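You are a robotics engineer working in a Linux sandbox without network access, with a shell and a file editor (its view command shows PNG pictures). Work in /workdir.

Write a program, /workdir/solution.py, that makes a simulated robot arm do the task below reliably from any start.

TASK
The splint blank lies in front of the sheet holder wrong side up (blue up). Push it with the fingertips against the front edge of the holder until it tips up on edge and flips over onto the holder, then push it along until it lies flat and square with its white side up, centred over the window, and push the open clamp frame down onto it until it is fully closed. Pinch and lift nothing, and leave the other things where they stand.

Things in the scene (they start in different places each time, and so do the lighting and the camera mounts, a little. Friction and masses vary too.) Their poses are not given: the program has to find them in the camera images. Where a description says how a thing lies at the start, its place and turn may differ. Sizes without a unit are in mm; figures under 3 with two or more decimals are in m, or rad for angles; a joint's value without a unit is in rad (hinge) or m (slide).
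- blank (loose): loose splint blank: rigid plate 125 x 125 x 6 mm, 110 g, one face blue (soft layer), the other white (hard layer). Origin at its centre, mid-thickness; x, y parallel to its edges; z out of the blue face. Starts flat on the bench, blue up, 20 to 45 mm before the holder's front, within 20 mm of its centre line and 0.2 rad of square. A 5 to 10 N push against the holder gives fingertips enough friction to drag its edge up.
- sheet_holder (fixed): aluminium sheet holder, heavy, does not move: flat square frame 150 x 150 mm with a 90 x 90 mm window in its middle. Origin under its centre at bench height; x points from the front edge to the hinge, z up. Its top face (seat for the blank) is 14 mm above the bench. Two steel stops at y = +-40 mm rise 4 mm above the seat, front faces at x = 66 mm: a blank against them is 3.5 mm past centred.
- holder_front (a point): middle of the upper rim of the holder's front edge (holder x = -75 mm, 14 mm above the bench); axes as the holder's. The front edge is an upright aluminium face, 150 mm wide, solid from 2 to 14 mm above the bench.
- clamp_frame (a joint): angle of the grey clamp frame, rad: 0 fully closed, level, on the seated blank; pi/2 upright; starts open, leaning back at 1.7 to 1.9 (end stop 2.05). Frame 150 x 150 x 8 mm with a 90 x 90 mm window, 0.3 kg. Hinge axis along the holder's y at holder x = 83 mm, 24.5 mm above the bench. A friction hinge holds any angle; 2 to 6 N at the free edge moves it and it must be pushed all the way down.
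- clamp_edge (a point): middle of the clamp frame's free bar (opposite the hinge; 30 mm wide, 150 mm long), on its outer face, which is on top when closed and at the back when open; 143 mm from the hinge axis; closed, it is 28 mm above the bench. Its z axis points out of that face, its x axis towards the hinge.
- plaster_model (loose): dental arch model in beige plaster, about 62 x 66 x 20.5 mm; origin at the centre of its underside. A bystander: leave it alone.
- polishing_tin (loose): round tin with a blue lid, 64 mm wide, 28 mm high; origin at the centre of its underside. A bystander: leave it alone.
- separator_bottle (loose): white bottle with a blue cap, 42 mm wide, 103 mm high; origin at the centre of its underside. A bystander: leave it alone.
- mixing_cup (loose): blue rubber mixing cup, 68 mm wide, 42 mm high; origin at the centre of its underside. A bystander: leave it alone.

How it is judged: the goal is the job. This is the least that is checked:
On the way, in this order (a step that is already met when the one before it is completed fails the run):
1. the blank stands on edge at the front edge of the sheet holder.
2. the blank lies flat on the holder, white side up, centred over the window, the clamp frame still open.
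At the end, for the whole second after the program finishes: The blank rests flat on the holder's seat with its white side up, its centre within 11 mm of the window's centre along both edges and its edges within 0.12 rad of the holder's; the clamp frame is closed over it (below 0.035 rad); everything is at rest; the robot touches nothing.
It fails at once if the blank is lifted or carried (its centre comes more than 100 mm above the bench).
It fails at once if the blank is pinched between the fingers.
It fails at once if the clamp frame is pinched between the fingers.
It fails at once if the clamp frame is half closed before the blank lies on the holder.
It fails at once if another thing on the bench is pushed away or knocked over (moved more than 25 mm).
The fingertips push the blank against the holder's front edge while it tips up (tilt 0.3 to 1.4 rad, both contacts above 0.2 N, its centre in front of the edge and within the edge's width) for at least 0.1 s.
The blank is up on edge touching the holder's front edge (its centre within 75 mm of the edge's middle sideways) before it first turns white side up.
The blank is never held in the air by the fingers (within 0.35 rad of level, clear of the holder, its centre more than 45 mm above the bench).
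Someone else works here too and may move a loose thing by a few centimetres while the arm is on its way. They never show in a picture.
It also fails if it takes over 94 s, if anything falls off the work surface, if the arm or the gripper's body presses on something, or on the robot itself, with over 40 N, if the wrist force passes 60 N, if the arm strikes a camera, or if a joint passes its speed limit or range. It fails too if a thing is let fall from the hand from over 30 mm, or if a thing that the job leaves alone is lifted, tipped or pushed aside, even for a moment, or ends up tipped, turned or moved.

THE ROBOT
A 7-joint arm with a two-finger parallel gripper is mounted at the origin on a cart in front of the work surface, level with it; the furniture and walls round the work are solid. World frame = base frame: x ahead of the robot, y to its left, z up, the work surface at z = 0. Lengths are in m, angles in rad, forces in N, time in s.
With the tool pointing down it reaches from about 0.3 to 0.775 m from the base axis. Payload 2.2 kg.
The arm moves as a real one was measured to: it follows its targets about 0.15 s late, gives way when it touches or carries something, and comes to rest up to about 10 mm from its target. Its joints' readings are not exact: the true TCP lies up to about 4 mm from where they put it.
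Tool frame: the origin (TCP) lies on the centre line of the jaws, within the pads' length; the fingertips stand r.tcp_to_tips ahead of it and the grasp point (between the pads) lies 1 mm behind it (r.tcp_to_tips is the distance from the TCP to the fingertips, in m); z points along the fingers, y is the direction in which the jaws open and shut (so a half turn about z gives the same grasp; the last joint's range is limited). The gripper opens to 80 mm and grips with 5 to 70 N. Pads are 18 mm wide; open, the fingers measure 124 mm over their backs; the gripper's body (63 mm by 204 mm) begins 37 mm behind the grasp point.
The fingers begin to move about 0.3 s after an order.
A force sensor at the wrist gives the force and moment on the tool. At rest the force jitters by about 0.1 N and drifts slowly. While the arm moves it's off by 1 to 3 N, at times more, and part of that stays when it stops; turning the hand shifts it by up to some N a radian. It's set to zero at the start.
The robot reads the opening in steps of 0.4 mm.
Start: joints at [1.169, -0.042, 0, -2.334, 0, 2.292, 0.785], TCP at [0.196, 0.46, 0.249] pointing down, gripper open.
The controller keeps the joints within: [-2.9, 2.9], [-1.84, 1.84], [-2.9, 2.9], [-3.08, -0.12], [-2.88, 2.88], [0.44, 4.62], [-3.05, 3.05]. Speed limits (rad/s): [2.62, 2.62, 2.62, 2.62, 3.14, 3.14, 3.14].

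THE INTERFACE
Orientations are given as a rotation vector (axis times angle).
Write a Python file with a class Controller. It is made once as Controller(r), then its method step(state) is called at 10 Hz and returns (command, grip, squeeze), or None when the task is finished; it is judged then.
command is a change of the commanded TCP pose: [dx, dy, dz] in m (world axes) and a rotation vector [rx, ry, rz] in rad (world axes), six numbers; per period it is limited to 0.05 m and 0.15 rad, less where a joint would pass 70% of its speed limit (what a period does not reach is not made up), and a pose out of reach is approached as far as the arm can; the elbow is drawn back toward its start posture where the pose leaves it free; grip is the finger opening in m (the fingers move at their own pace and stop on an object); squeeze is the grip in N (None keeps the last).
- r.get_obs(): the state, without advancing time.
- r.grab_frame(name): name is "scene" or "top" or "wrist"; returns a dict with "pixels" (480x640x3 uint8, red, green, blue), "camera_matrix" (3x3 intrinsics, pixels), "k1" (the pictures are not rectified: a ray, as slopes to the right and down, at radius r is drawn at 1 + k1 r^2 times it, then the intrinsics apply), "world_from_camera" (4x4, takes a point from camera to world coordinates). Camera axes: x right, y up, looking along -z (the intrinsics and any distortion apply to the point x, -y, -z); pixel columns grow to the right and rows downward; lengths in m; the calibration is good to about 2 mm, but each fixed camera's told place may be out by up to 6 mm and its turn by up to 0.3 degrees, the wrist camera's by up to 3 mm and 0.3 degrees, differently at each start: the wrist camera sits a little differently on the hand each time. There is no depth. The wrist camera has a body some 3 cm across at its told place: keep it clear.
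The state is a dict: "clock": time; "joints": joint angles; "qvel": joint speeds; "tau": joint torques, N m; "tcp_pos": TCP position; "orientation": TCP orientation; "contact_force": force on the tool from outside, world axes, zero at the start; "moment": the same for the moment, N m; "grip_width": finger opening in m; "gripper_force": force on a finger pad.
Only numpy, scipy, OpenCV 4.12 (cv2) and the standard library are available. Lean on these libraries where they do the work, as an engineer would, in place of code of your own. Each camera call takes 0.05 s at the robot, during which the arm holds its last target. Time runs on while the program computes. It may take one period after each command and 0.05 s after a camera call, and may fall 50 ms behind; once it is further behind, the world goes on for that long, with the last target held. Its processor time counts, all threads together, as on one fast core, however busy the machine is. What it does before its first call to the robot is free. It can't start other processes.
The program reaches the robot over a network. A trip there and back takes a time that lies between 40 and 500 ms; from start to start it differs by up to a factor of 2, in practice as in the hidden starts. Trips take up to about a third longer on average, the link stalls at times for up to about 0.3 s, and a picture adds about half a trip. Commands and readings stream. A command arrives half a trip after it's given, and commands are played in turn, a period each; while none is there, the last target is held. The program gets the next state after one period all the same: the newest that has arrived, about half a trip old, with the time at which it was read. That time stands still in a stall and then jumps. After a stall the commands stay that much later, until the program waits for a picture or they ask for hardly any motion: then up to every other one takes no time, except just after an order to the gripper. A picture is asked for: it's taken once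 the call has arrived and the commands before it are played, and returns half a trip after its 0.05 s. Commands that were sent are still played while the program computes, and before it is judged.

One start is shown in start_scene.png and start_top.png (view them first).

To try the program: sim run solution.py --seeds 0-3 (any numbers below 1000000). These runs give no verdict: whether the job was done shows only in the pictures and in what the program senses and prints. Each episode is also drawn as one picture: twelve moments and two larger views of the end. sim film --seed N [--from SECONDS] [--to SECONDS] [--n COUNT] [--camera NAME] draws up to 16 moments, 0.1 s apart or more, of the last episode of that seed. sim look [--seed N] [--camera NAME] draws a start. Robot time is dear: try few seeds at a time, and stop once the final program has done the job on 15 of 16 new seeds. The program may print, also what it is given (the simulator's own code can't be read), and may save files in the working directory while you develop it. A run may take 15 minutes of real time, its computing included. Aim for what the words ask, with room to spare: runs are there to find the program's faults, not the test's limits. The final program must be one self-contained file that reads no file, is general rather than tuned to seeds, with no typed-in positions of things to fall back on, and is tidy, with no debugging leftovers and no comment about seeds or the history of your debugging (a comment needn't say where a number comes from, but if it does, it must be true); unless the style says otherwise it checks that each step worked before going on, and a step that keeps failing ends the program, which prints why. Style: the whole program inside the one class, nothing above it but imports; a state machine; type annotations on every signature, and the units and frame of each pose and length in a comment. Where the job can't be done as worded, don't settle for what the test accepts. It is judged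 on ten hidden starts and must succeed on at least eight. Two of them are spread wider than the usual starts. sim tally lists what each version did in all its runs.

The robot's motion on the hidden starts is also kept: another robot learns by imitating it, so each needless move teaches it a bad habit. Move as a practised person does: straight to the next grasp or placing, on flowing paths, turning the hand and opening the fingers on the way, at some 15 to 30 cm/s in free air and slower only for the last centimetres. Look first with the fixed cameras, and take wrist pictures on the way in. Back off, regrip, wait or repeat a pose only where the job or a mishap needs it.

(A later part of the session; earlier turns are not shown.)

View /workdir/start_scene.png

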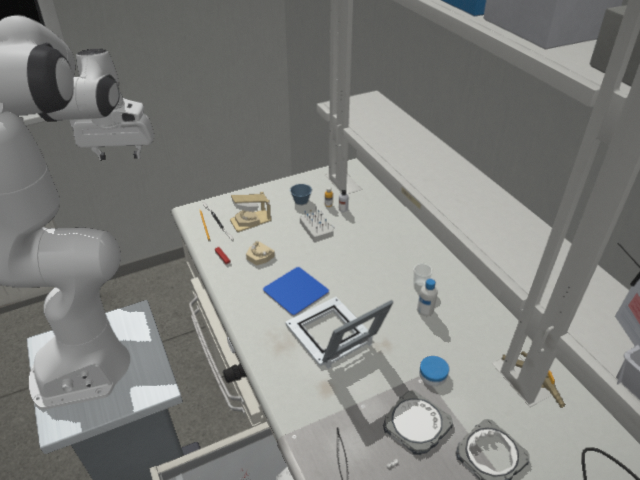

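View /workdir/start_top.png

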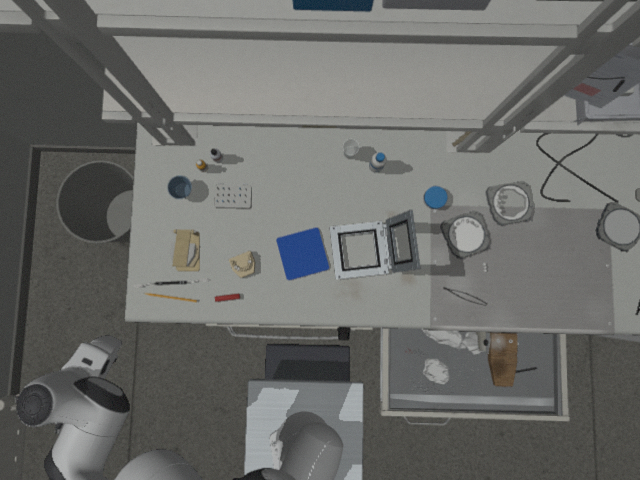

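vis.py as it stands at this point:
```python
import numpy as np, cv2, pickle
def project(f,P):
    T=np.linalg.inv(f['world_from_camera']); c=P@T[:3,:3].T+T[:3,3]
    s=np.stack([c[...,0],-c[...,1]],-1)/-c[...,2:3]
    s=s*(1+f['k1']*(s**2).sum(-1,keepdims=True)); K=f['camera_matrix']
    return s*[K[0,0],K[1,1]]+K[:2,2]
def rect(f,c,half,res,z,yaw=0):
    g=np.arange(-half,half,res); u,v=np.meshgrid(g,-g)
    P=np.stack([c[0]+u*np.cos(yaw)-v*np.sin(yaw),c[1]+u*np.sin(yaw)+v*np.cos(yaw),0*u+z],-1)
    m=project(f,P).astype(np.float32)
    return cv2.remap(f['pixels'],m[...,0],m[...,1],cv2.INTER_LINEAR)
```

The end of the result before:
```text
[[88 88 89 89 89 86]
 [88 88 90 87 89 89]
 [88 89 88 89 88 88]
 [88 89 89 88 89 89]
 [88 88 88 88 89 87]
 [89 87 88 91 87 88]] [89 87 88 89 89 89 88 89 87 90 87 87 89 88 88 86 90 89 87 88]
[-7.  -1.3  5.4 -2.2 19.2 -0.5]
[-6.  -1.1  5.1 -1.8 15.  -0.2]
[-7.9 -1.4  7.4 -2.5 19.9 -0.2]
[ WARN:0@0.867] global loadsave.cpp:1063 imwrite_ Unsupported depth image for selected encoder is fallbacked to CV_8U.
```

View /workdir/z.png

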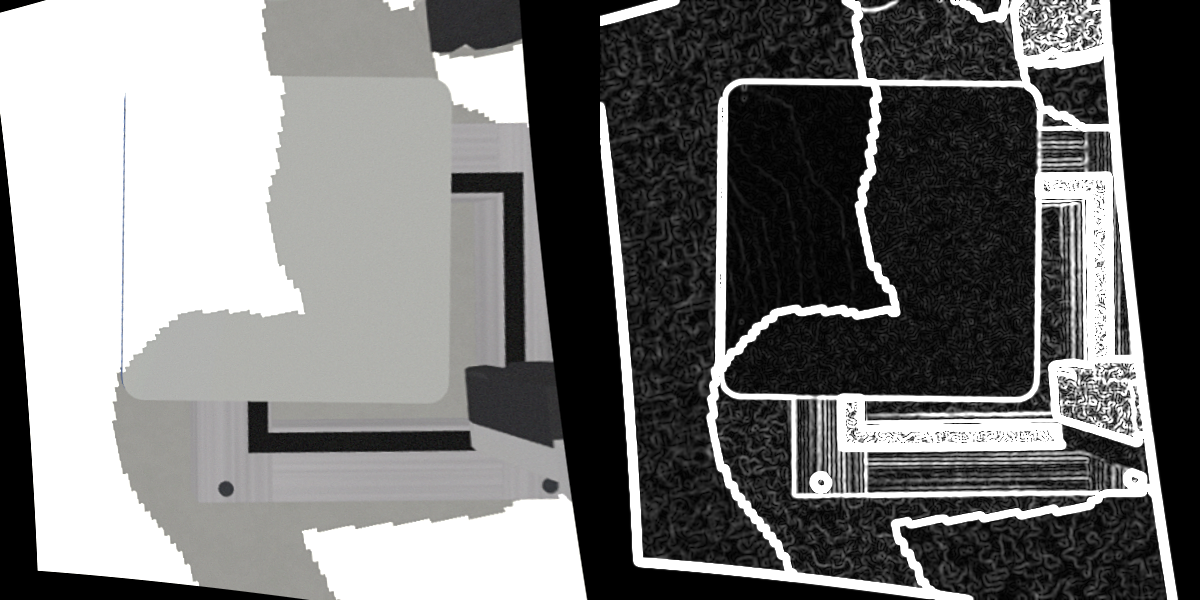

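```bash
cd /workdir; cat > solution.py <<'E'
from typing import Any, Callable, Generator, Optional

import cv2
import numpy as np
from scipy.interpolate import BSpline
from scipy.spatial.transform import Rotation


class Controller:
    """Flips the splint blank onto the sheet holder, seats it and closes the clamp frame.

    A state machine: each state is a generator that moves `self.tip` once per period and
    returns the next state. All pushing is done with the shut fingers pointing down.

    Units: m, rad, N, s. Frames:
      world:  the robot's base frame, as the joint readings and the cameras give it.
      holder: origin under the holder's centre, x towards the hinge, z up from the bench.
    A "pose" is (x, y, yaw) on the bench. A "tip" is the point (x, y, z) in the middle of
    the fingertips' end face.
    """

    Vec = np.ndarray
    Frame = dict[str, Any]
    Motion = Generator[None, None, None]
    State = Generator[None, None, Optional[Callable]]

    PERIOD = 0.1            # s
    MAX_VISITS = 4          # entries into one state before the program gives up

    # Things, m; places are in the holder frame.
    BLANK_HALF = 0.0625
    BLANK_THICK = 0.006
    BLANK_DRAG_RADIUS = 0.08            # friction moment over friction force on the bench
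    FRONT_X = -0.075
    SEAT_Z = 0.014
    SEATED_X = 0.0035                   # centre of a blank that touches the stops
    GASKET_OUTER, GASKET_INNER = 0.055, 0.048   # half widths of the black ring on the seat
    HINGE_X, HINGE_Z = 0.083, 0.0245
    CLAMP_REACH = 0.158                 # from the hinge axis to the free edge
    CLAMP_PUSH = 0.145                  # from the hinge axis to where the fingers push
    CLAMP_FACE = 0.0035                 # from the hinge axis out to the outer face
    BOTTLE_RADIUS, BOTTLE_TOP = 0.021, 0.1

    # Hand, m, from its centre line.
    FINGER_HALF = 0.009
    BODY_HALF = 0.102

    # Arm: modified Denavit-Hartenberg rows (a in m, d in m, alpha in rad) and a model of
    # its compliance and dry friction, fitted to its tracking error.
    LINKS = ((0, 0.333, 0), (0, 0, -np.pi / 2), (0, 0.316, np.pi / 2), (0.0825, 0, np.pi / 2),
             (-0.0825, 0.384, -np.pi / 2), (0, 0, np.pi / 2), (0.088, 0, np.pi / 2))
    TOOL_STIFFNESS = np.array([650.0, 650, 650, 6, 6, 6])           # N/m, N m/rad; world axes
    JOINT_STIFFNESS = np.array([40.0, 30, 50, 25, 35, 25, 10])      # N m/rad
    JOINT_FRICTION = np.array([0.4, 1.4, 0, 1.1, 0, 1.0, 0.2])      # N m

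    def __init__(self, r: Any) -> None:
        self.r = r
        self.obs: dict[str, Any] = r.get_obs()
        self.tips_to_tcp = np.array([0, 0, r.tcp_to_tips])          # m, world
        turn = Rotation.from_rotvec(self.obs["orientation"])
        self.tip = self.obs["tcp_pos"] - self.tips_to_tcp           # wanted tip, m, world
        self.yaw = float(turn.as_euler("xyz")[2])                   # wanted hand yaw, rad, world
        self.last_wanted = np.r_[self.tip, 0, 0, self.yaw]          # m and rad, world
        self.sent_pos, self.sent_turn = self.obs["tcp_pos"].copy(), turn    # TCP target, world
        self.slip = np.zeros(7)         # direction in which each joint last turned, -1 to 1
        self.force_zero = np.zeros(3)   # N, world: the wrist reading in free air
        self.trip = 0.0                 # s, network round trip

        self.holder = np.zeros(3)       # pose, world
        self.bench_z = 0.0              # m, world: the tip height read on touching the bench
        self.blank = np.zeros(3)        # pose, holder frame
        self.blank_in_scene = np.zeros(3)   # pose, world, as the scene camera places it
        self.holder_in_scene = np.zeros(3)  # pose, world, as the scene camera places it
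        self.clamp_angle = 0.0          # rad
        self.lane_y = 0.0               # m, holder frame: hand line that clears the bottle
        self.seated_top_z = 0.0         # m, holder frame: tip height read on the seated blank

        self.trouble = ""
        self.visits: dict[str, int] = {}
        self.running = self.survey()

    def step(self, state: dict[str, Any]) -> Optional[tuple[Vec, float, float]]:
        self.obs = state
        while True:
            try:
                next(self.running)
                return self.command(), 0.0, 5.0
            except StopIteration as ended:
                following = ended.value
            if following is None:
                return None
            name = following.__name__
            self.visits[name] = self.visits.get(name, 0) + 1
            if self.visits[name] > self.MAX_VISITS:
                following = self.give_up
            self.running = following()

    # ---------------------------------------------------------------- states

    def survey(self) -> State:
        """Finds the blank, the holder, the clamp frame and the bottle with the fixed cameras."""
        top = self.r.grab_frame("top")
        asked = self.r.get_obs()["clock"]
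        scene = self.r.grab_frame("scene")
        self.trip = (self.r.get_obs()["clock"] - asked - 0.05) / 1.5
        blank = self.find_blue_blank(top)
        self.blank_in_scene = self.find_blue_blank(scene)
        holder = None if blank is None else self.find_holder(top, blank)
        if holder is None or self.blank_in_scene is None:
            yield
            return self.retry(self.survey, "the fixed cameras do not show the blank and the holder")
        self.holder = holder
        self.blank = self.relative(holder, blank)
        self.holder_in_scene = self.compose(self.blank_in_scene, self.relative(blank, holder))
        self.clamp_angle = self.find_clamp_angle(top)
        self.lane_y = self.find_lane(top)
        return self.approach

    def approach(self) -> State:
        """Goes above the blank's rear edge and ties the fixed cameras' view to the hand's."""
        above = self.plan_push()[0] + [0, 0, 0.11]
        here = self.to_holder(self.tip)
        via = np.r_[0.25 * here[:2] + 0.75 * above[:2], max(here[2], above[2])]
        yield from self.move([via, above], 0.27)
        seen = self.find_blank_below(self.r.grab_frame("wrist"))
        self.force_zero = self.r.get_obs()["contact_force"].copy()
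        if seen is None or not self.same_place(seen, self.blank, 0.016):
            self.blank_moved()
            if seen is None or not self.same_place(seen, self.blank, 0.016):
                return self.retry(self.approach, "the blank is not where it was seen")
        self.holder = self.compose(self.compose(self.holder, seen),
                                   self.relative(self.blank, np.zeros(3)))
        return self.land if abs(self.plan_push()[2]) < 0.026 else self.line_up

    def line_up(self) -> State:
        """Slides a blank that lies far to one side back to the holder's centre line."""
        goal = np.array([min(self.blank[0], self.FRONT_X - self.BLANK_HALF - 0.035), 0.0])
        spot = np.r_[self.blank[:2], self.BLANK_THICK]
        if not (yield from self.touch_down(spot)):
            return self.retry(self.approach, "the fingers did not meet the blank")
        yield from self.drag(goal)
        self.blank[:2] = goal
        yield from self.move([np.r_[goal, 0.04], self.plan_push()[0] + [0, 0, 0.06]], 0.15)
        self.blank_moved()
        return self.land if abs(self.plan_push()[2]) < 0.026 else self.line_up

    def land(self) -> State:
        """Sets the fingertips on the bench behind the blank, and checks it is still there."""
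        spot = self.plan_push()[0]
        touched = yield from self.touch_down(spot)
        if self.blank_moved():
            return self.retry(self.approach, "the blank was moved")
        if not touched:
            return self.retry(self.approach, "the fingers did not meet the bench")
        self.bench_z += self.felt_tip()[2]
        return self.push_to_holder

    def push_to_holder(self) -> State:
        """Pushes the blank square against the holder's front edge."""
        start, end, _ = self.plan_push()
        hover = np.array([0, 0, 0.001])
        meet = start + [0.01, 0, 0] + hover
        yield from self.move([start + hover, meet, end + hover, end + hover + [0.009, 0, 0]], 0.06)
        if not (yield from self.press(np.array([1.0, 0, 0]), 4.0)):
            return (yield from self.back_off("the blank did not meet the holder"))
        return self.flip

    def flip(self) -> State:
        """Swings the blank's rear edge up and over, pushing it towards its front edge."""
        felt = self.felt_tip()
        length = 2 * self.BLANK_HALF
        pivot = np.array([felt[0] + length, self.to_holder(self.tip)[1], 0.001])
        tilt = np.linspace(0, 1.85, 60)
        first = self.to_holder(self.tip)[0] - felt[0]
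        squeeze = np.interp(tilt, [0, 0.1, 1.0, 1.6, 1.85], [first, 0.009, 0.009, 0.006, 0.0])
        radial = np.c_[-np.cos(tilt), 0 * tilt, np.sin(tilt)]
        arc = pivot + (length - squeeze)[:, None] * radial
        yield from self.follow(np.vstack([arc, arc[-1] + [0.012, 0, 0.006]]), 0.08)
        yield from self.wait(0.5)
        return self.inspect

    def inspect(self) -> State:
        """Checks from above which side of the blank is up and where it lies."""
        frame = self.r.grab_frame("wrist")
        self.force_zero = self.r.get_obs()["contact_force"].copy()
        seen = self.find_white_blank(frame)
        if seen is None:
            if self.blank_moved(0.0):
                return self.retry(self.approach, "the blank did not turn over")
            yield from self.wait(0.3)
            return self.retry(self.inspect, "the blank cannot be seen on the holder")
        self.blank = seen
        centred = abs(seen[0] - self.SEATED_X / 2) < 0.007 and abs(seen[1]) < 0.006
        if centred and abs(seen[2]) < 0.06 and "seat" in self.visits:
            return self.close_clamp
        self.trouble = "the blank does not come to lie over the window"
        return self.seat

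    def seat(self) -> State:
        """Slides the blank along the holder to the centre line and square against the stops."""
        top = self.SEAT_Z + self.BLANK_THICK
        hold = np.array([-0.01, self.lane_y])
        if not (yield from self.touch_down(np.r_[self.blank[:2] + hold, top])):
            return self.retry(self.inspect, "the fingers did not meet the blank")
        self.seated_top_z = self.felt_tip()[2]
        goal = hold + [self.SEATED_X + 0.005, 0]
        yield from self.drag(goal)
        yield from self.move([np.r_[goal, 0.06], [0, goal[1], 0.15]], 0.2)
        return self.inspect

    def close_clamp(self) -> State:
        """Reaches over the clamp frame and swings it down onto the blank."""
        angle = np.linspace(self.clamp_angle, 0, 50)
        arc = np.array([self.clamp_tip(a) for a in angle])
        edge_x, edge_z = self.clamp_point(self.clamp_angle, self.CLAMP_REACH, self.CLAMP_FACE)
        behind = edge_x + self.FINGER_HALF + 0.015
        over = edge_z + 0.035
        y = self.lane_y
        yield from self.move([[0.03, y, over], [behind, y, over], [behind, y, arc[0, 2]]], 0.2)
        yield from self.follow(np.vstack([self.to_holder(self.tip), arc, arc[-1] - [0, 0, 0.013]]), 0.11)
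        pressed = yield from self.press(np.array([0, 0, -1.0]), 9.0)
        gap = self.felt_tip()[2] - self.seated_top_z - 0.008
        print("gap", gap, pressed)
        yield from self.move([self.to_holder(self.tip) + [0, 0, 0.08]], 0.2)
        yield from self.wait(0.3)
        return None

    def give_up(self) -> State:
        print(f"Giving up: {self.trouble}.")
        yield from self.move([self.to_holder(self.tip) + [0, 0, 0.05]], 0.1)
        return None

    def retry(self, state: Callable, trouble: str) -> Callable:
        print(f"Trying again: {trouble}.")
        self.trouble = trouble
        return state

    def back_off(self, trouble: str) -> State:
        yield from self.move([self.to_holder(self.tip) + [-0.02, 0, 0.06]], 0.15)
        self.blank_moved()
        return self.retry(self.approach, trouble)

    # ---------------------------------------------------------------- planning

    def plan_push(self) -> tuple[Vec, Vec, float]:
        """The tip behind the blank, the tip with the blank against the holder, and the blank's
        y there (m, holder frame). The fingers push off centre so that the blank turns square
        and drifts towards the centre line on the way."""
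        x, y, yaw = self.blank
        half, radius = self.BLANK_HALF, self.BLANK_DRAG_RADIUS
        travel = max(self.FRONT_X - half - x, half * abs(yaw), 0.005)
        drift = np.clip(-y, -0.4 * travel, 0.4 * travel)
        offset = np.clip((yaw * radius**2 - half * drift) / travel + half * yaw / 2, -0.03, 0.03)
        drift = (yaw * radius**2 - (offset - half * yaw / 2) * travel) / half
        start = self.compose(self.blank, np.array([-half - self.FINGER_HALF - 0.012, offset, 0]))
        end = np.array([self.FRONT_X - 2 * half - self.FINGER_HALF, y + drift + offset, 0])
        return np.r_[start[:2], 0], end, y + drift

    def clamp_point(self, angle: float, along: Any, out: Any) -> tuple[Any, Any]:
        """Holder x and z (m) of a point `along` the clamp frame from its hinge and `out` of it."""
        return (self.HINGE_X - along * np.cos(angle) + out * np.sin(angle),
                self.HINGE_Z + along * np.sin(angle) + out * np.cos(angle))

    def clamp_tip(self, angle: float) -> Vec:
        """The tip (m, holder frame) that holds the clamp frame at `angle`."""
        x, z = self.clamp_point(angle, self.CLAMP_PUSH, self.CLAMP_FACE)
        return np.array([x + self.FINGER_HALF, self.lane_y, z])

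    # ---------------------------------------------------------------- motion

    def move(self, points: list, speed: float, last_speed: Optional[float] = None) -> Motion:
        """A smooth curve from here, rounding `points` (tips, holder frame), to the last one."""
        control = np.vstack([self.to_holder(self.tip), *points])
        degree = min(2, len(points))
        knots = np.r_[[0] * degree, np.linspace(0, 1, len(control) - degree + 1), [1] * degree]
        yield from self.follow(BSpline(knots, control, degree)(np.linspace(0, 1, 80)), speed, last_speed)

    def follow(self, path: Vec, speed: float, last_speed: Optional[float] = None) -> Motion:
        """Runs along `path` (tips, holder frame) at `speed` (m/s), over its last 15 mm at
        `last_speed`, while the hand turns square to the holder, its camera to the front."""
        length = np.r_[0, np.cumsum(np.linalg.norm(np.diff(path, axis=0), axis=1))]
        total, accel = max(length[-1], 1e-4), 2.0 * speed
        s = np.linspace(0, total, 200)
        middle = (s[1:] + s[:-1]) / 2
        limit = np.sqrt((last_speed or speed)**2 + 2 * accel * np.maximum(total - 0.015 - middle, 0))
        ramps = np.sqrt(2 * accel * np.minimum(middle, total - middle))
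        times = np.r_[0, np.cumsum(np.diff(s) / np.minimum(np.minimum(limit, ramps), speed))]
        first_yaw = self.yaw
        turn = self.wrap(self.holder[2] + np.pi - first_yaw)
        for t in np.linspace(0, times[-1], int(np.ceil(times[-1] / self.PERIOD)) + 1)[1:]:
            done = np.interp(t, times, s)
            self.tip = self.to_world(np.array([np.interp(done, length, axis) for axis in path.T]))
            self.yaw = first_yaw + turn * done / total
            yield

    def wait(self, seconds: float) -> Motion:
        for _ in range(round(seconds / self.PERIOD)):
            yield

    def settle(self) -> Motion:
        """Holds the target until the readings show the arm at rest after its last move."""
        yield from self.wait(self.trip + 0.1)
        for _ in range(15):
            before = self.obs
            yield
            elapsed = self.obs["clock"] - before["clock"]
            if np.linalg.norm(self.obs["tcp_pos"] - before["tcp_pos"]) < 0.005 * elapsed:
                return

    def press(self, direction: Vec, force: float) -> Generator[None, None, bool]:
        """Goes on along `direction` (holder frame) until it meets `force` (N). False if it doesn't."""
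        for _ in range(4):
            yield from self.settle()
            missing = force + self.felt_force() @ direction
            if missing <= 0:
                return True
            further = (missing + 1.5) / self.TOOL_STIFFNESS[0]
            yield from self.move([self.to_holder(self.tip) + further * direction], 0.04)
        return False

    def touch_down(self, spot: Vec) -> Generator[None, None, bool]:
        """Comes down on `spot` (m, holder frame) from above. False if nothing is there."""
        height = self.to_holder(self.tip)[2] - spot[2]
        points = [spot + [0, 0, 0.6 * height], spot + [0, 0, 0.1 * height], spot - [0, 0, 0.006]]
        yield from self.move(points, 0.18, 0.04)
        return (yield from self.press(np.array([0, 0, -1.0]), 2.0))

    def drag(self, goal: Vec) -> Motion:
        """Slides the thing under the fingertips until they are at `goal` (x, y; m, holder frame)."""
        z = self.felt_tip()[2] - 0.007
        yield from self.move([np.r_[self.to_holder(self.tip)[:2], z], np.r_[goal, z]], 0.05)
        yield from self.settle()

    def command(self) -> Vec:
        """The change of TCP target for the wanted tip and yaw. The target leads by the
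        deflection that it takes to overcome the friction of the joints that have to turn."""
        wanted = np.r_[self.tip, 0, 0, self.yaw]
        jacobian = self.jacobian(self.obs["joints"])
        turning = [0, 1, 3, 4, 5, 6]    # the controller keeps the third joint near zero
        turns = np.linalg.lstsq(jacobian[:, turning], wanted - self.last_wanted, rcond=0.01)[0]
        self.slip[turning] = np.clip(self.slip[turning] + np.clip(turns / 0.002, -0.7, 0.7), -1, 1)
        self.last_wanted = wanted
        stiffness = jacobian.T * self.TOOL_STIFFNESS @ jacobian + np.diag(self.JOINT_STIFFNESS)
        lead = jacobian @ np.linalg.solve(stiffness, self.JOINT_FRICTION * self.slip)
        pos = self.tip + self.tips_to_tcp + lead[:3]
        turn = Rotation.from_rotvec(lead[3:]) * Rotation.from_euler("xz", [np.pi, self.yaw])
        change = np.r_[pos - self.sent_pos, (turn * self.sent_turn.inv()).as_rotvec()]
        self.sent_pos, self.sent_turn = pos, turn
        return change

    def jacobian(self, joints: Vec) -> Vec:
        """TCP velocity and turning rate (world axes) per unit of each joint's speed."""
        turn, origin, axes, origins = np.eye(3), np.zeros(3), [], []
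        for (a, d, alpha), angle in zip(self.LINKS, joints):
            origin = origin + a * turn[:, 0]
            turn = turn @ Rotation.from_euler("XZ", [alpha, angle]).as_matrix()
            origin = origin + d * turn[:, 2]
            axes.append(turn[:, 2])
            origins.append(origin)
        return np.hstack([np.cross(axes, self.obs["tcp_pos"] - origins), axes]).T

    def felt_tip(self) -> Vec:
        """The tip as the joints read it, m, holder frame."""
        return self.to_holder(self.obs["tcp_pos"] - self.tips_to_tcp)

    def felt_force(self) -> Vec:
        """The force on the fingers, N, holder axes."""
        force = self.obs["contact_force"] - self.force_zero
        return Rotation.from_euler("z", -self.holder[2]).apply(force)

    # ---------------------------------------------------------------- vision

    def find_blue_blank(self, frame: Frame) -> Optional[Vec]:
        """Pose (world) of the blue-up blank in a fixed camera's picture."""
        blue = self.blueness(frame)
        for outline in self.blue_outlines(frame, self.BLANK_THICK):
            centre, sides, degrees = cv2.minAreaRect(outline)
            if 0.11 < min(sides) and max(sides) < 0.145:
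                rough = np.r_[centre, np.radians(degrees)]
                return self.match_square(frame, blue, rough, 0.004, [(self.BLANK_HALF, 1)],
                                         0.012, 0.08, 0.2)[0]
        return None

    def find_holder(self, frame: Frame, blank: Vec) -> Optional[Vec]:
        """Pose (world) of the holder: the black ring beside the blank (pose, world)."""
        ring = [(self.GASKET_OUTER, -1), (self.GASKET_INNER, 1)]
        shade = self.log_brightness(frame)
        pose, _ = self.match_square(frame, shade, blank, self.SEAT_Z, ring, 0.25, np.pi / 4, 0.3, 0.0025)
        pose, score = self.match_square(frame, shade, pose, self.SEAT_Z, ring, 0.008, 0.06, 0.3)
        away = np.arctan2(*(pose - blank)[1::-1])
        pose[2] = away + self.wrap(pose[2] - away, np.pi / 2)
        print("holder", pose, score)
        return pose if score > 0.4 else None

    def find_clamp_angle(self, frame: Frame) -> float:
        """Angle (rad) at which the open clamp frame's outline best fits a dark thing's."""
        shade = self.log_brightness(frame)
        run = np.linspace(0.1, 0.9, 12)

        def brightness(angle: float, grown: float) -> Vec:
            side, end = 0.075 + grown, self.CLAMP_REACH + grown
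            along = np.r_[run, run] * self.CLAMP_REACH
            x, z = self.clamp_point(angle, np.r_[along, np.full(12, end)], self.CLAMP_FACE + grown)
            y = np.r_[np.full(12, side), np.full(12, -side), 0.15 * (run - 0.5)]
            return self.sample(frame, shade, self.to_world(np.c_[x, y, z])[None])

        angles = np.arange(1.5, 2.1, 0.01)
        fits = [np.clip(brightness(a, 0.003) - brightness(a, -0.003), -0.3, 0.3).mean() for a in angles]
        print("clamp", angles[np.argmax(fits)], max(fits))
        return float(angles[np.argmax(fits)])

    def find_lane(self, frame: Frame) -> float:
        """Holder y (m) at which the hand's body stays well clear of the bottle's blue cap."""
        for outline in self.blue_outlines(frame, self.BOTTLE_TOP):
            centre, radius = cv2.minEnclosingCircle(outline)
            x, y, _ = self.to_holder(np.r_[centre, 0])
            if 0.009 < radius < self.BOTTLE_RADIUS and np.hypot(x, y) < 0.25:
                lack = self.BODY_HALF + self.BOTTLE_RADIUS + 0.05 - abs(y)
                print("bottle", x, y, radius)
                return float(-np.sign(y) * np.clip(lack, 0, 0.025))
        return 0.0

    def find_blank_below(self, frame: Frame) -> Optional[Vec]:
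        """Pose (holder frame) of the blue-up blank in a wrist picture of its rear part."""
        pose, score = self.match_square(frame, self.blueness(frame), self.compose(self.holder, self.blank),
                                        0.004, [(self.BLANK_HALF, 1)], 0.06, 0.4, 0.15, rescale=True)
        print("blue", self.relative(self.holder, pose), score, self.blank)
        return self.relative(self.holder, pose) if score > 0.3 else None

    def find_white_blank(self, frame: Frame) -> Optional[Vec]:
        """Pose (holder frame) of the white-up blank on the holder in a wrist picture."""
        z = self.bench_z + self.SEAT_Z + self.BLANK_THICK
        pose, score = self.match_square(frame, self.log_brightness(frame),
                                        self.compose(self.holder, np.array([-0.025, 0, 0])),
                                        z, [(self.BLANK_HALF, 1)], 0.055, 0.35, 0.05, rescale=True)
        print("white", self.relative(self.holder, pose), score)
        return self.relative(self.holder, pose) if score > 0.4 else None

    def blank_moved(self, tolerance: float = 0.006) -> bool:
        """Looks with the scene camera and takes the blue-up blank's new pose if it has moved."""
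        pose = self.find_blue_blank(self.r.grab_frame("scene"))
        if pose is None:
            return False
        pose = self.relative(self.holder_in_scene, pose)
        pose[2] = self.wrap(pose[2], np.pi / 2)
        print("scene", pose, self.blank)
        moved = not self.same_place(pose, self.blank, tolerance)
        if moved:
            self.blank = pose
        return moved

    def match_square(self, frame: Frame, image: Vec, guess: Vec, z: float,
                     outlines: list[tuple[float, int]], reach: float, turn: float, contrast: float,
                     cell: float = 0.001, rescale: bool = False) -> tuple[Vec, float]:
        """Finds concentric squares at height `z` (m, world) within `reach` (m) and `turn` (rad)
        of the pose `guess` (world). An outline is its half width (m) and the sign of the step
        in `image` into it. The search runs on a plan view with `cell` m per pixel; `rescale`
        allows for an error in the camera's height. Returns the pose (world) and the share of
        the outlines that shows the full `contrast`."""
        halves = [round(half / cell + 1e-6) for half, _ in outlines]
        cell = outlines[0][0] / halves[0]
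        span = round(reach / cell)
        size = span + max(halves) + 6
        wide = int(size * (1 + min(turn, 0.42)))
        u, v = np.meshgrid(*[np.arange(-wide, wide + 1) * cell] * 2)
        grid = self.compose(guess, np.stack([u, v, 0 * u], -1))
        grid[..., 2] = z
        plan = self.sample(frame, image, grid)
        best = (-np.inf, np.zeros(3), 1.0)
        for yaw in np.linspace(-turn, turn, 1 + 2 * max(round(turn * 0.05 / cell), 8)):
            warp = cv2.getRotationMatrix2D((wide, wide), np.degrees(yaw), 1) - [0, 0, wide - size]
            view = cv2.warpAffine(plan, warp, (2 * size + 1, 2 * size + 1))
            edges = []
            for axis in (view, np.ascontiguousarray(view.T)):
                rise = cv2.Sobel(axis, cv2.CV_32F, 1, 0, scale=0.25 / contrast)
                cv2.patchNaNs(rise, 0)
                rise = 0.8 * np.clip(rise, -1, 1) + 0.04 * np.clip(rise, -5, 5)
                edges.append(cv2.blur(rise, (1, 2 * int(0.85 * min(halves)) + 1)))
            for grown in range(-2, 3) if rescale else [0]:
                score = 0
                for half, (_, sign) in zip(halves, outlines):
                    low, mid, high = (slice(size - span + k, size + span + k + 1)
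                                      for k in (-half - grown, 0, half + grown))
                    across_x, across_y = (e[mid, low] - e[mid, high] for e in edges)
                    score = score + sign * (across_x + across_y.T) / (4 * len(outlines))
                _, peak, _, (col, row) = cv2.minMaxLoc(score)
                if peak > best[0]:
                    shift = np.array([col - span, row - span, 0]) * cell
                    best = (peak, self.compose(guess + [0, 0, yaw], shift), 1 + grown / halves[0])
        peak, pose, scale = best
        below_camera = frame["world_from_camera"][:2, 3]
        pose[:2] = below_camera + (pose[:2] - below_camera) / scale
        return pose, peak

    def blue_outlines(self, frame: Frame, z: float) -> list[Vec]:
        """Outlines (x, y; m, world) of the blue patches, taken to lie at height `z` (m, world)."""
        mask = (self.blueness(frame) > 0.22).astype(np.uint8)
        camera = frame["world_from_camera"]
        outlines = []
        for contour in cv2.findContours(mask, cv2.RETR_EXTERNAL, cv2.CHAIN_APPROX_NONE)[0]:
            if cv2.contourArea(contour) > 30:
                slopes = cv2.undistortPoints(contour.astype(float), frame["camera_matrix"],
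                                             np.array([frame["k1"], 0, 0, 0]))[:, 0]
                rays = np.c_[slopes * [1, -1], -np.ones(len(slopes))] @ camera[:3, :3].T
                points = camera[:3, 3] + rays * (z - camera[2, 3]) / rays[:, 2:]
                outlines.append(points[:, :2].astype(np.float32))
        return outlines

    @staticmethod
    def sample(frame: Frame, image: Vec, points: Vec) -> Vec:
        """`image` at a grid of `points` (m, world); NaN outside the picture."""
        camera, matrix = frame["world_from_camera"], frame["camera_matrix"]
        local = (points - camera[:3, 3]) @ camera[:3, :3]
        slopes = local[..., :2] * [1, -1] / -local[..., 2:]
        radius2 = np.minimum((slopes**2).sum(-1, keepdims=True), 1)
        pixels = slopes * (1 + frame["k1"] * radius2) * np.diag(matrix)[:2] + matrix[:2, 2]
        return cv2.remap(image, pixels.astype(np.float32), None, cv2.INTER_LINEAR, borderValue=np.nan)

    @staticmethod
    def blueness(frame: Frame) -> Vec:
        red, _, blue = cv2.split(frame["pixels"].astype(np.float32))
        return (blue - red) / (blue + red + 20)

    @staticmethod
    def log_brightness(frame: Frame) -> Vec:
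        grey = cv2.cvtColor(frame["pixels"].astype(np.float32), cv2.COLOR_RGB2GRAY)
        return cv2.log(cv2.GaussianBlur(grey, (0, 0), 0.7) + 10)

    # ---------------------------------------------------------------- geometry

    def to_world(self, point: Vec) -> Vec:
        """Points (m) from the holder frame to the world."""
        return self.compose(self.holder, point) + [0, 0, self.bench_z - self.holder[2]]

    def to_holder(self, point: Vec) -> Vec:
        """A point (m) from the world to the holder frame."""
        return np.r_[self.relative(self.holder, point)[:2], point[2] - self.bench_z]

    @staticmethod
    def compose(base: Vec, pose: Vec) -> Vec:
        """Poses given in the frame of the pose `base`, in the frame that `base` is given in."""
        return base + pose @ Rotation.from_euler("z", base[2]).as_matrix().T

    def relative(self, base: Vec, pose: Vec) -> Vec:
        """`pose` in the frame of the pose `base`."""
        local = Rotation.from_euler("z", -base[2]).apply(pose - base)
        return np.r_[local[:2], self.wrap(local[2], np.pi / 2)]

    def same_place(self, a: Vec, b: Vec, tolerance: float) -> bool:
        """Whether two poses of the blank agree within `tolerance` (m)."""
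        return np.linalg.norm(a[:2] - b[:2]) < tolerance and abs(a[2] - b[2]) < 0.06

    @staticmethod
    def wrap(angle: float, period: float = 2 * np.pi) -> float:
        return (angle + period / 2) % period - period / 2
E
cat > t2.py <<'E'
import pickle,time,numpy as np,cv2
from solution import Controller
np.set_printoptions(precision=4,suppress=True,linewidth=200)
o,d=pickle.load(open('data/g0_959.pk','rb'))
L,P=pickle.load(open('data/e1.pk','rb'))
class Rb:
    tcp_to_tips=.008
    def get_obs(s): return o
    def grab_frame(s,n): return d[n]
c=Controller(Rb()); t=time.time()
print(c.step(o),time.time()-t); print(c.holder,c.blank,c.blank_in_scene,c.holder_in_scene,c.lane_y,c.plan_push())
t=time.time();c.find_blank_below(P[1][3]);print(time.time()-t)
for i in (4,6):
    d['scene']=P[i][3];t=time.time();c.blank_moved(1);print(time.time()-t)
c.bench_z=.003
for i in (7,10,1):
    t=time.time();c.find_white_blank(P[i][3]);print(time.time()-t)
for i in range(1,7):
    f=dict(d['top']);f['pixels']=cv2.imread('pics/look_%d.png'%i)[...,::-1].copy()
    b=c.find_blue_blank(f);c.holder=c.find_holder(f,b);print(c.relative(c.holder,b));c.find_clamp_angle(f);c.find_lane(f)
E
OMP_NUM_THREADS=1 python3 t2.py
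```

```text
holder [ 0.6505 -0.1161 -1.7779] 0.7569155693054199
Traceback (most recent call last):
  File "/workdir/t2.py", line 11, in <module>
    print(c.step(o),time.time()-t); print(c.holder,c.blank,c.blank_in_scene,c.holder_in_scene,c.lane_y,c.plan_push())
          ~~~~~~^^^
  File "/workdir/solution.py", line 86, in step
    next(self.running)
    ~~~~^^^^^^^^^^^^^^
  File "/workdir/solution.py", line 115, in survey
    self.clamp_angle = self.find_clamp_angle(top)
                       ~~~~~~~~~~~~~~~~~~~~~^^^^^
  File "/workdir/solution.py", line 400, in find_clamp_angle
    def brightness(angle: float, grown: float) -> Vec:
                                                  ^^^
NameError: name 'Vec' is not defined. Did you mean: 'self.Vec'?
```

```bash
cd /workdir; sed -i '/^    Vec = np.ndarray$/d; s/\bVec\b/ndarray/g; s/^import numpy as np$/import numpy as np\nfrom numpy import ndarray/' solution.py; OMP_NUM_THREADS=1 python3 t2.py
```

```text
holder [ 0.6505 -0.1161 -1.7779] 0.7569155693054199
clamp 1.7600000000000002 0.16699749
bottle 0.0403744054511348 0.12587140099826757 0.011307022534310818
(array([ 0.0034, -0.0056,  0.0016,  0.0169, -0.0059,  0.0087]), 0.0, 5.0) 0.706214427947998
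[ 0.6505 -0.1161 -1.7779] [-0.1615  0.015   0.0982] [0.6962 0.0449 1.4654] [ 0.6488 -0.1103  1.3672] -0.025 (array([-0.2475,  0.0367,  0.    ]), array([-0.209 ,  0.0447,  0.    ]), np.float64(0.014711193736583526))
blue [-0.1582  0.0142  0.1182] 0.6960233449935913 [-0.1615  0.015   0.0982]
0.19128060340881348
scene [ 0.1615 -0.0146  0.0899] [-0.1615  0.015   0.0982]
0.04208493232727051
scene [ 0.1452 -0.021   0.0612] [-0.1615  0.015   0.0982]
0.05134725570678711
white [-0.0369  0.0278  0.    ] 0.8992406129837036
0.16060423851013184
white [-0.0379  0.0278  0.    ] 0.6497354507446289
0.18750476837158203
white [-0.084   0.0421  0.2333] 0.12742015719413757
0.1639094352722168
holder [ 0.609  -0.0538 -1.3752] 0.7566439509391785
[-0.1752 -0.0047 -0.03  ]
clamp 1.8000000000000003 0.30000004
bottle 0.19353194928867526 0.1501639283269235 0.011904328130185604
holder [ 0.6289 -0.1719 -1.7023] 0.6863067150115967
[-0.1638  0.0099 -0.1773]
clamp 1.6800000000000002 0.19253743
bottle -0.010828755620036969 0.13737882344240546 0.011398245580494404
holder [ 0.595  -0.245  -1.5115] 0.7145671844482422
[-0.1785  0.     -0.1473]
clamp 1.8100000000000003 0.23983248
bottle -0.09741887181579523 0.16966748217594305 0.01144468504935503
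holder [ 0.5004 -0.1666 -1.7078] 0.794286847114563
[-0.1664 -0.005  -0.1323]
clamp 1.8100000000000003 0.30000004
holder [ 0.5614 -0.2132 -1.6242] 0.6393043398857117
[-0.1775 -0.001  -0.1963]
clamp 1.6600000000000001 0.2885033
bottle -0.053014666849279156 0.18736235148818187 0.010880295187234879
holder [ 0.5252 -0.2081 -1.6557] 0.5364938974380493
[-0.155   0.003  -0.0491]
clamp 1.7600000000000002 0.27202287
```

```bash
cd /workdir; python3 - <<'E'
s=open('solution.py').read()
s=s.replace("""        self.blank_in_scene = self.find_blue_blank(scene)
""","""        blank_in_scene = self.find_blue_blank(scene)
""").replace("or self.blank_in_scene is None","or blank_in_scene is None")
s=s.replace("self.compose(self.blank_in_scene, self.relative(blank, holder))","holder + (blank_in_scene - blank) * [1, 1, 0]")
s=s.replace("        self.blank_in_scene = np.zeros(3)   # pose, world, as the scene camera places it\n","")
s=s.replace("""        self.holder = self.compose(self.compose(self.holder, seen),
                                   self.relative(self.blank, np.zeros(3)))
""","""        self.holder = self.compose(self.holder, (seen - self.blank) * [1, 1, 0])
""")
s=s.replace("        pose[2] = self.wrap(pose[2], np.pi / 2)\n        print","        print")
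open('solution.py','w').write(s)
E
cat > tail.py <<'E'


import pickle, os, time
class Spy:
    def __init__(s,r,c): s.r=r; s.c=c; s.tcp_to_tips=r.tcp_to_tips
    def get_obs(s): return s.r.get_obs()
    def grab_frame(s,n):
        f=s.r.grab_frame(n); s.c.pics.append((n,s.c.running.__name__,s.r.get_obs(),f,s.c.holder.copy(),s.c.bench_z,s.c.blank.copy())); return f
class Controller(Base):
    def __init__(s,r):
        s.pics=[]; s.log=[]; s.prev=''
        np.set_printoptions(precision=4,suppress=True,linewidth=200)
        super().__init__(Spy(r,s))
    def step(s,st):
        try: out=super().step(st)
        except Exception:
            import traceback; print(traceback.format_exc()); out=None
        n=s.running.__name__
        if n!=s.prev:
            print('%.1f %s'%(st['clock'],n),'felt',s.felt_tip(),'F',s.felt_force().round(1),'bz %.4f'%s.bench_z,'trip %.2f'%s.trip if n=='approach' else ''); s.prev=n
            if n=='flip' and PEEK: 
                b=s.blank.copy(); print('plan',s.plan_push()); s.blank_moved(1); s.blank=b
        s.log.append((n,st,s.sent_pos.copy(),s.sent_turn.as_rotvec(),s.to_holder(s.tip),s.felt_tip(),s.felt_force(),s.slip.copy()))
        if out is None:
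            name='data/run_%d.pk'%int(time.time()*10%1e7); print('end %.1f'%st['clock'],name)
            pickle.dump((s.log,s.pics),open(name,'wb'))
        return out
E
cat > mk.sh <<'E'
(sed 's/^class Controller:/class Base:/' solution.py; echo "PEEK=${1:-0}"; cat tail.py) > dev.py
E
cat > show.py <<'E'
import pickle,sys,numpy as np
np.set_printoptions(precision=1,suppress=True,linewidth=200)
L,P=pickle.load(open(sys.argv[1],'rb')); k=int(sys.argv[2]); names=sys.argv[3:]
for i,(n,st,sp,sr,w,f,F,sl) in enumerate(L):
    if i%k==0 and (not names or n in names): print(n[:6],'%.2f'%st['clock'],'want',w*1e3,'felt',f*1e3,'F',F,'g %.1f %.1f'%(st['gripper_force'],st['grip_width']*1e3))
E
sh mk.sh 1; sim run dev.py --seeds 0
```

```text
seed 0: stopped at 3.51 s: the arm or the gripper's body pressed on something with over 40 N (gripper body/arm wrist3 on shelf_frame_c4) (3.51 s, 0.17 s of it while the program computed)
  peaks (forces smoothed over 0.04 s; joint_speed as a share of its limit): {'wrist_N': 47.74, 'joint_speed': 0.32}
  printed:
    holder [ 0.6505 -0.1161 -1.7779] 0.7569155693054199
    clamp 1.7600000000000002 0.16699749
    bottle 0.0403744054511348 0.12587140099826757 0.011307022534310818
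    0.0 approach felt [-0.4692 -0.564   0.2403] F [0. 0. 0.] bz 0.0000 trip 0.07
seed 0 drawn, picture: /workdir/pics/film_3_0.png
1 run
```

View /workdir/pics/film_3_0.png

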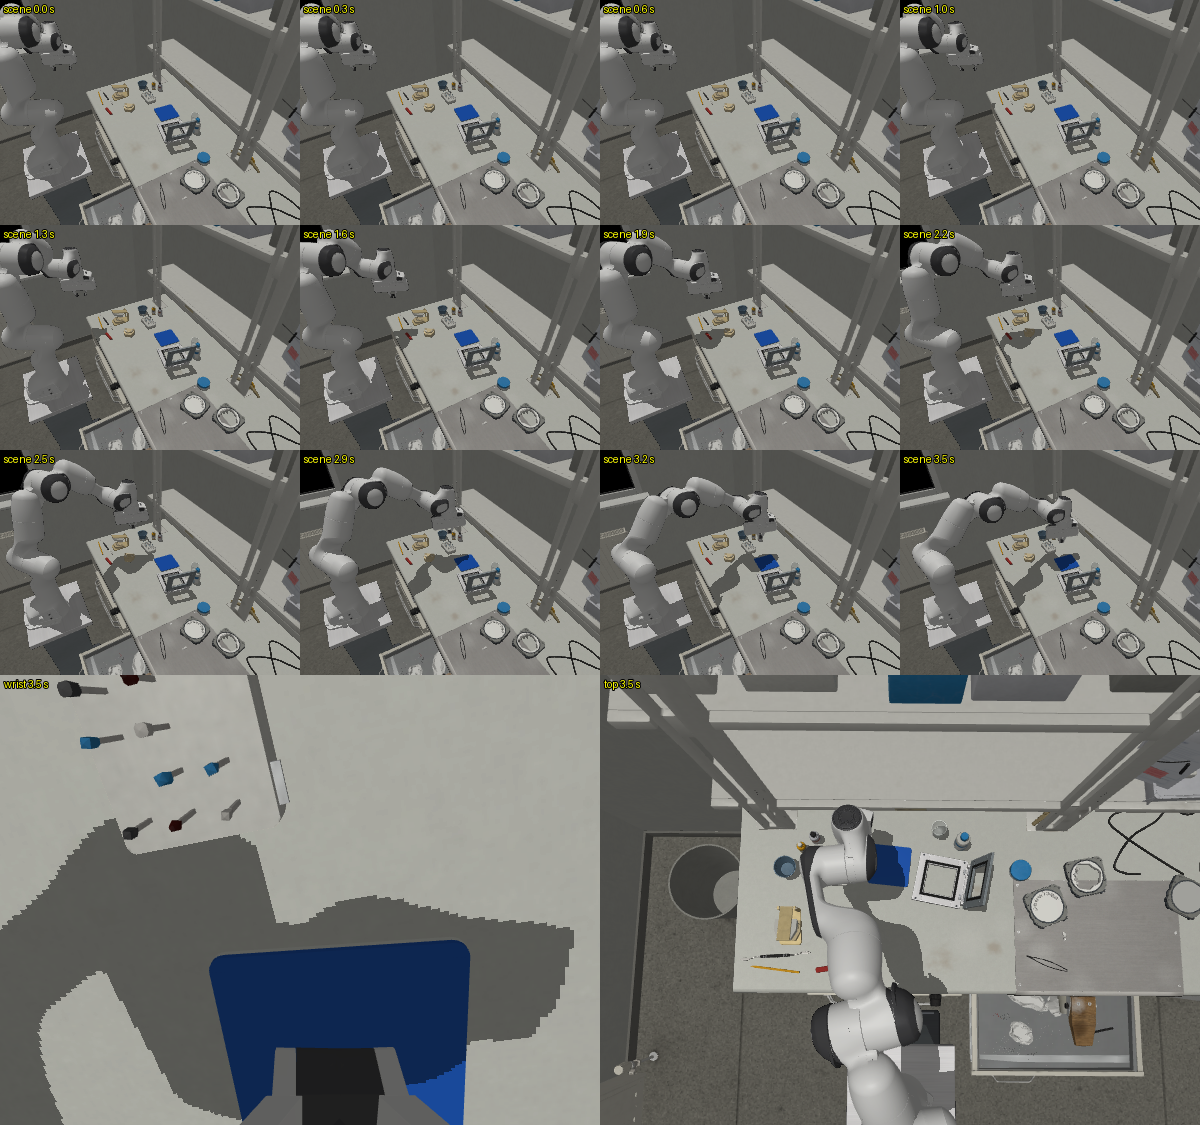

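```bash
cd /workdir; cat > t3.py <<'E'
from vis import *
o,d=pickle.load(open('data/g0_959.pk','rb'))
a=cv2.resize(d['top']['pixels'][60:200,80:280,::-1],None,fx=6,fy=6,interpolation=cv2.INTER_CUBIC)
b=cv2.resize(d['scene']['pixels'][80:240,290:490,::-1],None,fx=6,fy=6,interpolation=cv2.INTER_CUBIC)
cv2.imwrite('z.png',np.vstack([a,b]))
E
python3 t3.py
```

View /workdir/z.png

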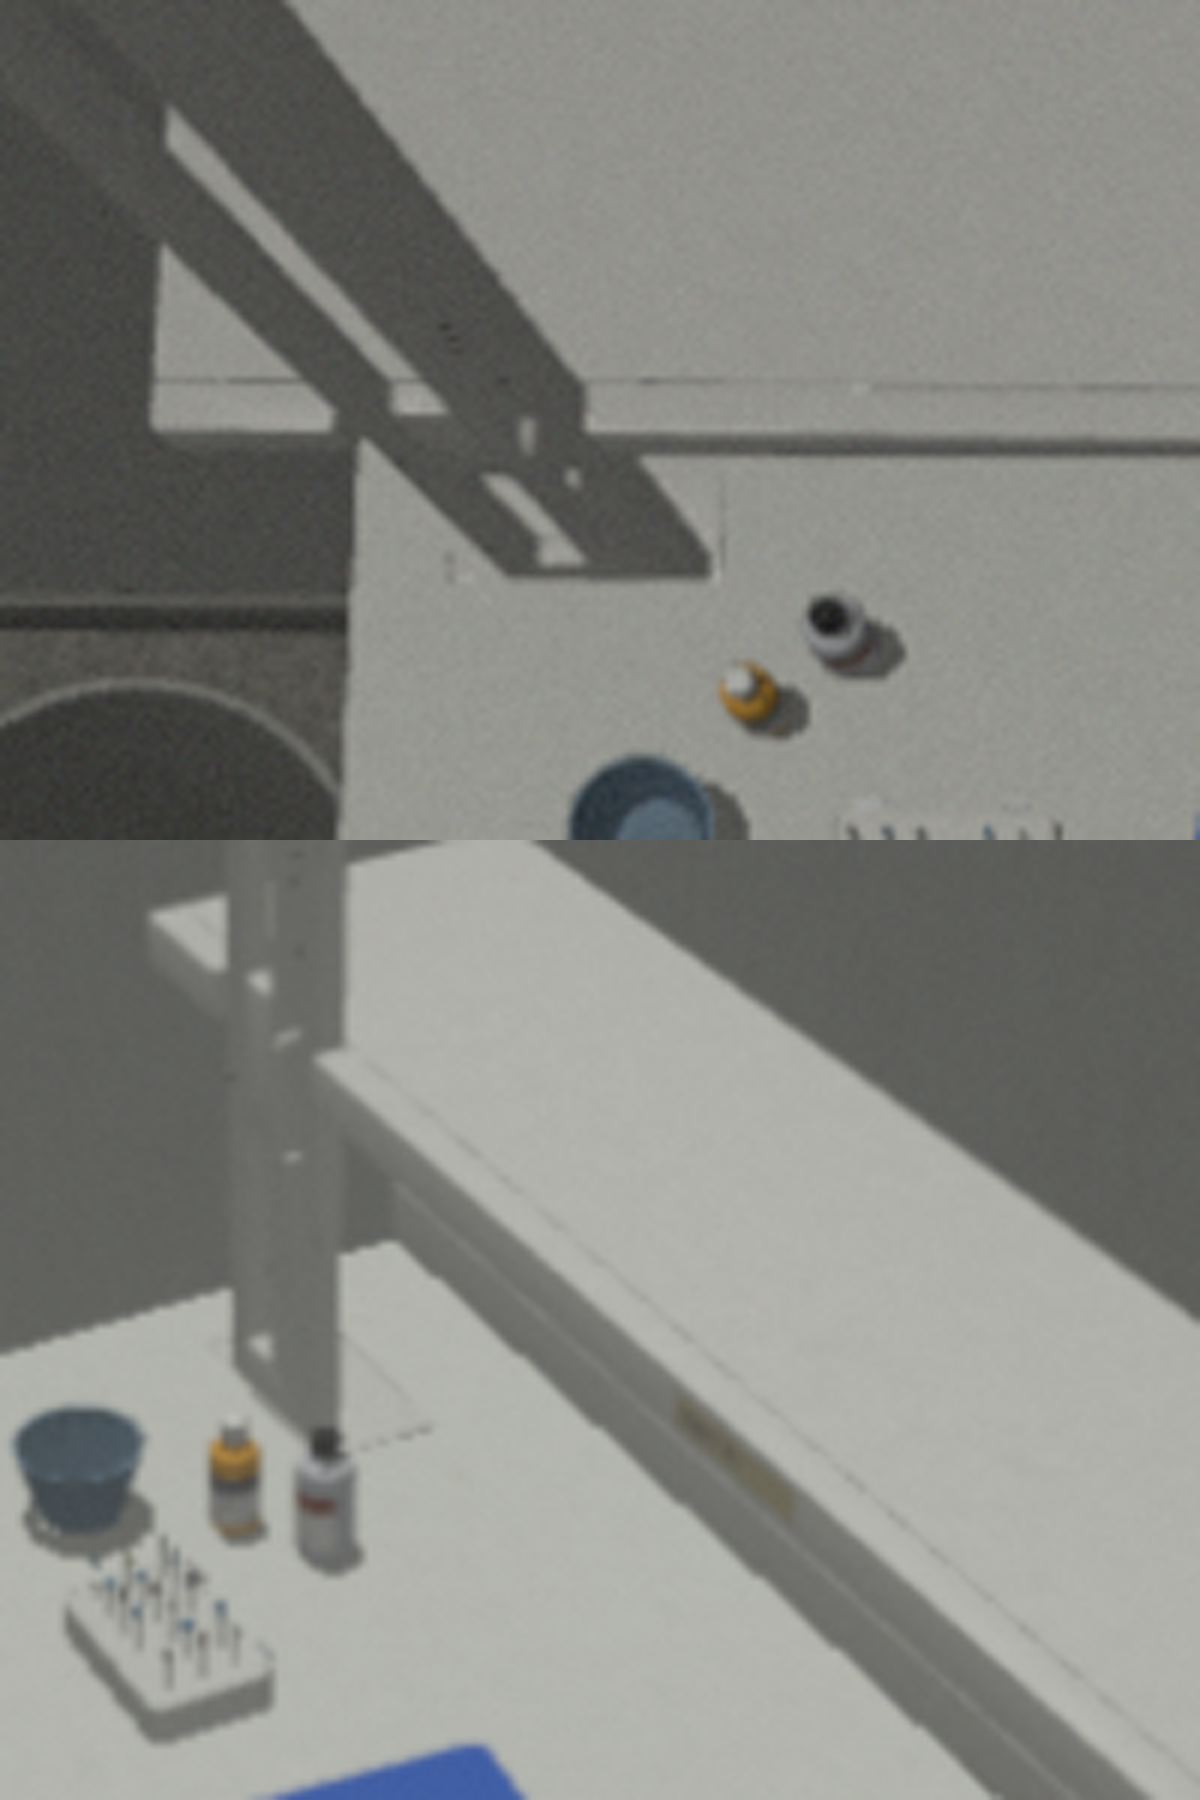

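```bash
cd /workdir; cat > t3.py <<'E'
from vis import *
from scipy.optimize import least_squares
o,d=pickle.load(open('data/g0_959.pk','rb'))
def tri(a,b):
    a=np.array(a)/6+[80,60]-.42; b=(np.array(b)-[0,840])/6+[290,80]-.42
    r=least_squares(lambda p:np.r_[project(d['top'],p)-a,project(d['scene'],p)-b],[.8,.4,.2]); print(r.x.round(3),r.fun.round(1))
tri((152,430),(150,915)); tri((170,447),(152,958)); tri((710,577),(300,1445))
# front edge at other y: intersect planes
for name,pt,pix in [('top edge',(400,133),(290+1150/6,80+(1800-840)/6))]:
    pass
for z in (.17,.2,.23):
  print(z,[project(d['scene'],np.array([.82,y,z])).round() for y in (.2,0,-.2)],[project(d['top'],np.array([.82,y,z])).round() for y in (.2,0,-.2)])
im=d['scene']['pixels'][...,::-1].copy()
E
python3 t3.py
```

```text
[0.805 0.506 0.244] [-0.1  0.2  0.3 -0.1]
[0.807 0.509 0.218] [-0.1  0.2  0.2 -0. ]
[0.805 0.336 0.019] [-0.8  1.9  2.2 -0.5]
0.17 [array([370., 158.]), array([411., 195.]), array([461., 240.])] [array([237., 136.]), array([316., 136.]), array([394., 136.])]
0.2 [array([371., 149.]), array([412., 185.]), array([463., 230.])] [array([236., 132.]), array([316., 132.]), array([396., 133.])]
0.23 [array([371., 139.]), array([413., 175.]), array([465., 220.])] [array([234., 128.]), array([316., 128.]), array([398., 129.])]
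```

```bash
cd /workdir; python3 - <<'E'
s=open('solution.py').read()
s=s.replace("""    # Arm: modified""","""    # The shelf over the back of the bench limits the tip's world x (m), by the tip's height (m):
    # low down, the hand's body passes under it.
    SHELF_TIP_Z, SHELF_TIP_X = (0.02, 0.05), (0.745, 0.688)

    # Arm: modified""")
s=s.replace("""        length = np.r_[0, np.cumsum(np.linalg.norm(np.diff(path""","""        path = self.to_world(path)
        path[:, 0] = np.minimum(path[:, 0], np.interp(path[:, 2], self.SHELF_TIP_Z, self.SHELF_TIP_X))
        length = np.r_[0, np.cumsum(np.linalg.norm(np.diff(path""")
s=s.replace("self.tip = self.to_world(np.array([np.interp(done, length, axis) for axis in path.T]))","self.tip = np.array([np.interp(done, length, axis) for axis in path.T])")
s=s.replace("""        if not (yield from self.press(np.array([1.0""","""        clear = self.clear_of_shelf(end, end + [0.17, 0, 0])
        if clear[1] < end[1] - 0.002:
            back = hover - [0.008, 0, 0]
            yield from self.move([end + back, clear + back, clear + hover + [0.009, 0, 0]], 0.08)
        if not (yield from self.press(np.array([1.0""")
s=s.replace("""    def clamp_point(""","""    def clear_of_shelf(self, start: ndarray, end: ndarray) -> ndarray:
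        \"\"\"`start` (tip, holder frame), moved along y until the hand can be raised anywhere
        between it and `end`.\"\"\"
        excess = max(self.to_world(start)[0], self.to_world(end)[0]) - self.SHELF_TIP_X[1]
        return start - [0, max(excess, 0) * np.sign(-np.sin(self.holder[2])), 0]

    def flip_in_reach(self) -> bool:
        \"\"\"Whether a push leaves the blank near enough to the centre line, and to the robot, to flip.\"\"\"
        start, end, y = self.plan_push()
        fingers_y = self.clear_of_shelf(end, end + [0.17, 0, 0])[1]
        return (abs(y) < 0.026 and abs(fingers_y - y) < 0.042
                and self.to_world(start)[0] < self.SHELF_TIP_X[0] + 0.005)

    def clamp_point(""")
s=s.replace("if abs(self.plan_push()[2]) < 0.026 else","if self.flip_in_reach() else")
open('solution.py','w').write(s)
E
sh mk.sh 1; sim run dev.py --seeds 0
```

```text
seed 0: ran (33.67 s, 0.59 s of it while the program computed)
  peaks (forces smoothed over 0.04 s; joint_speed as a share of its limit): {'wrist_N': 21.18, 'joint_speed': 0.34}
  printed:
    holder [ 0.6505 -0.1161 -1.7779] 0.7569155693054199
    clamp 1.7600000000000002 0.16699749
    bottle 0.0403744054511348 0.12587140099826757 0.011307022534310818
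    0.0 approach felt [-0.4692 -0.564   0.2403] F [0. 0. 0.] bz 0.0000 trip 0.07
    blue [-0.158   0.0141  0.0982] 0.6756839752197266 [-0.1615  0.015   0.0982]
    3.3 land felt [-0.2431 -0.014   0.1182] F [ 1.5  0.7 -1.5] bz 0.0000 
    scene [-0.1617  0.0154  0.0925] [-0.1615  0.015   0.0982]
    5.6 push_to_holder felt [-0.2477  0.0342  0.    ] F [ 3.3 -8.6 14.5] bz 0.0028 
    8.8 flip felt [-0.2102 -0.0019  0.001 ] F [-7.1  1.9 -0.9] bz 0.0028 
    plan (array([-0.2475,  0.0367,  0.    ]), array([-0.209 ,  0.0447,  0.    ]), np.float64(0.014711193736583526))
    scene [-0.146   0.0055  0.0016] [-0.1615  0.015   0.0982]
    white [-0.039   0.0057  0.0194] 0.8118817806243896
    12.9 seat felt [-0.0411 -0.0039  0.1273] F [ 0.  -0.1  0.2] bz 0.0028 
    white [-0.0072  0.0038  0.3111] 0.7341524362564087
    white [-0.0047  0.0061  0.3306] 0.7189422845840454
    white [-0.005   0.007   0.3306] 0.7187786102294922
    Giving up: the blank does not come to lie over the window.
    31.2 give_up felt [-0.0036 -0.0222  0.1319] F [ 0.1 -0.   0.9] bz 0.0028 
    end 32.2 data/run_2187068.pk
seed 0 drawn, picture: /workdir/pics/film_4_0.png
1 run
```

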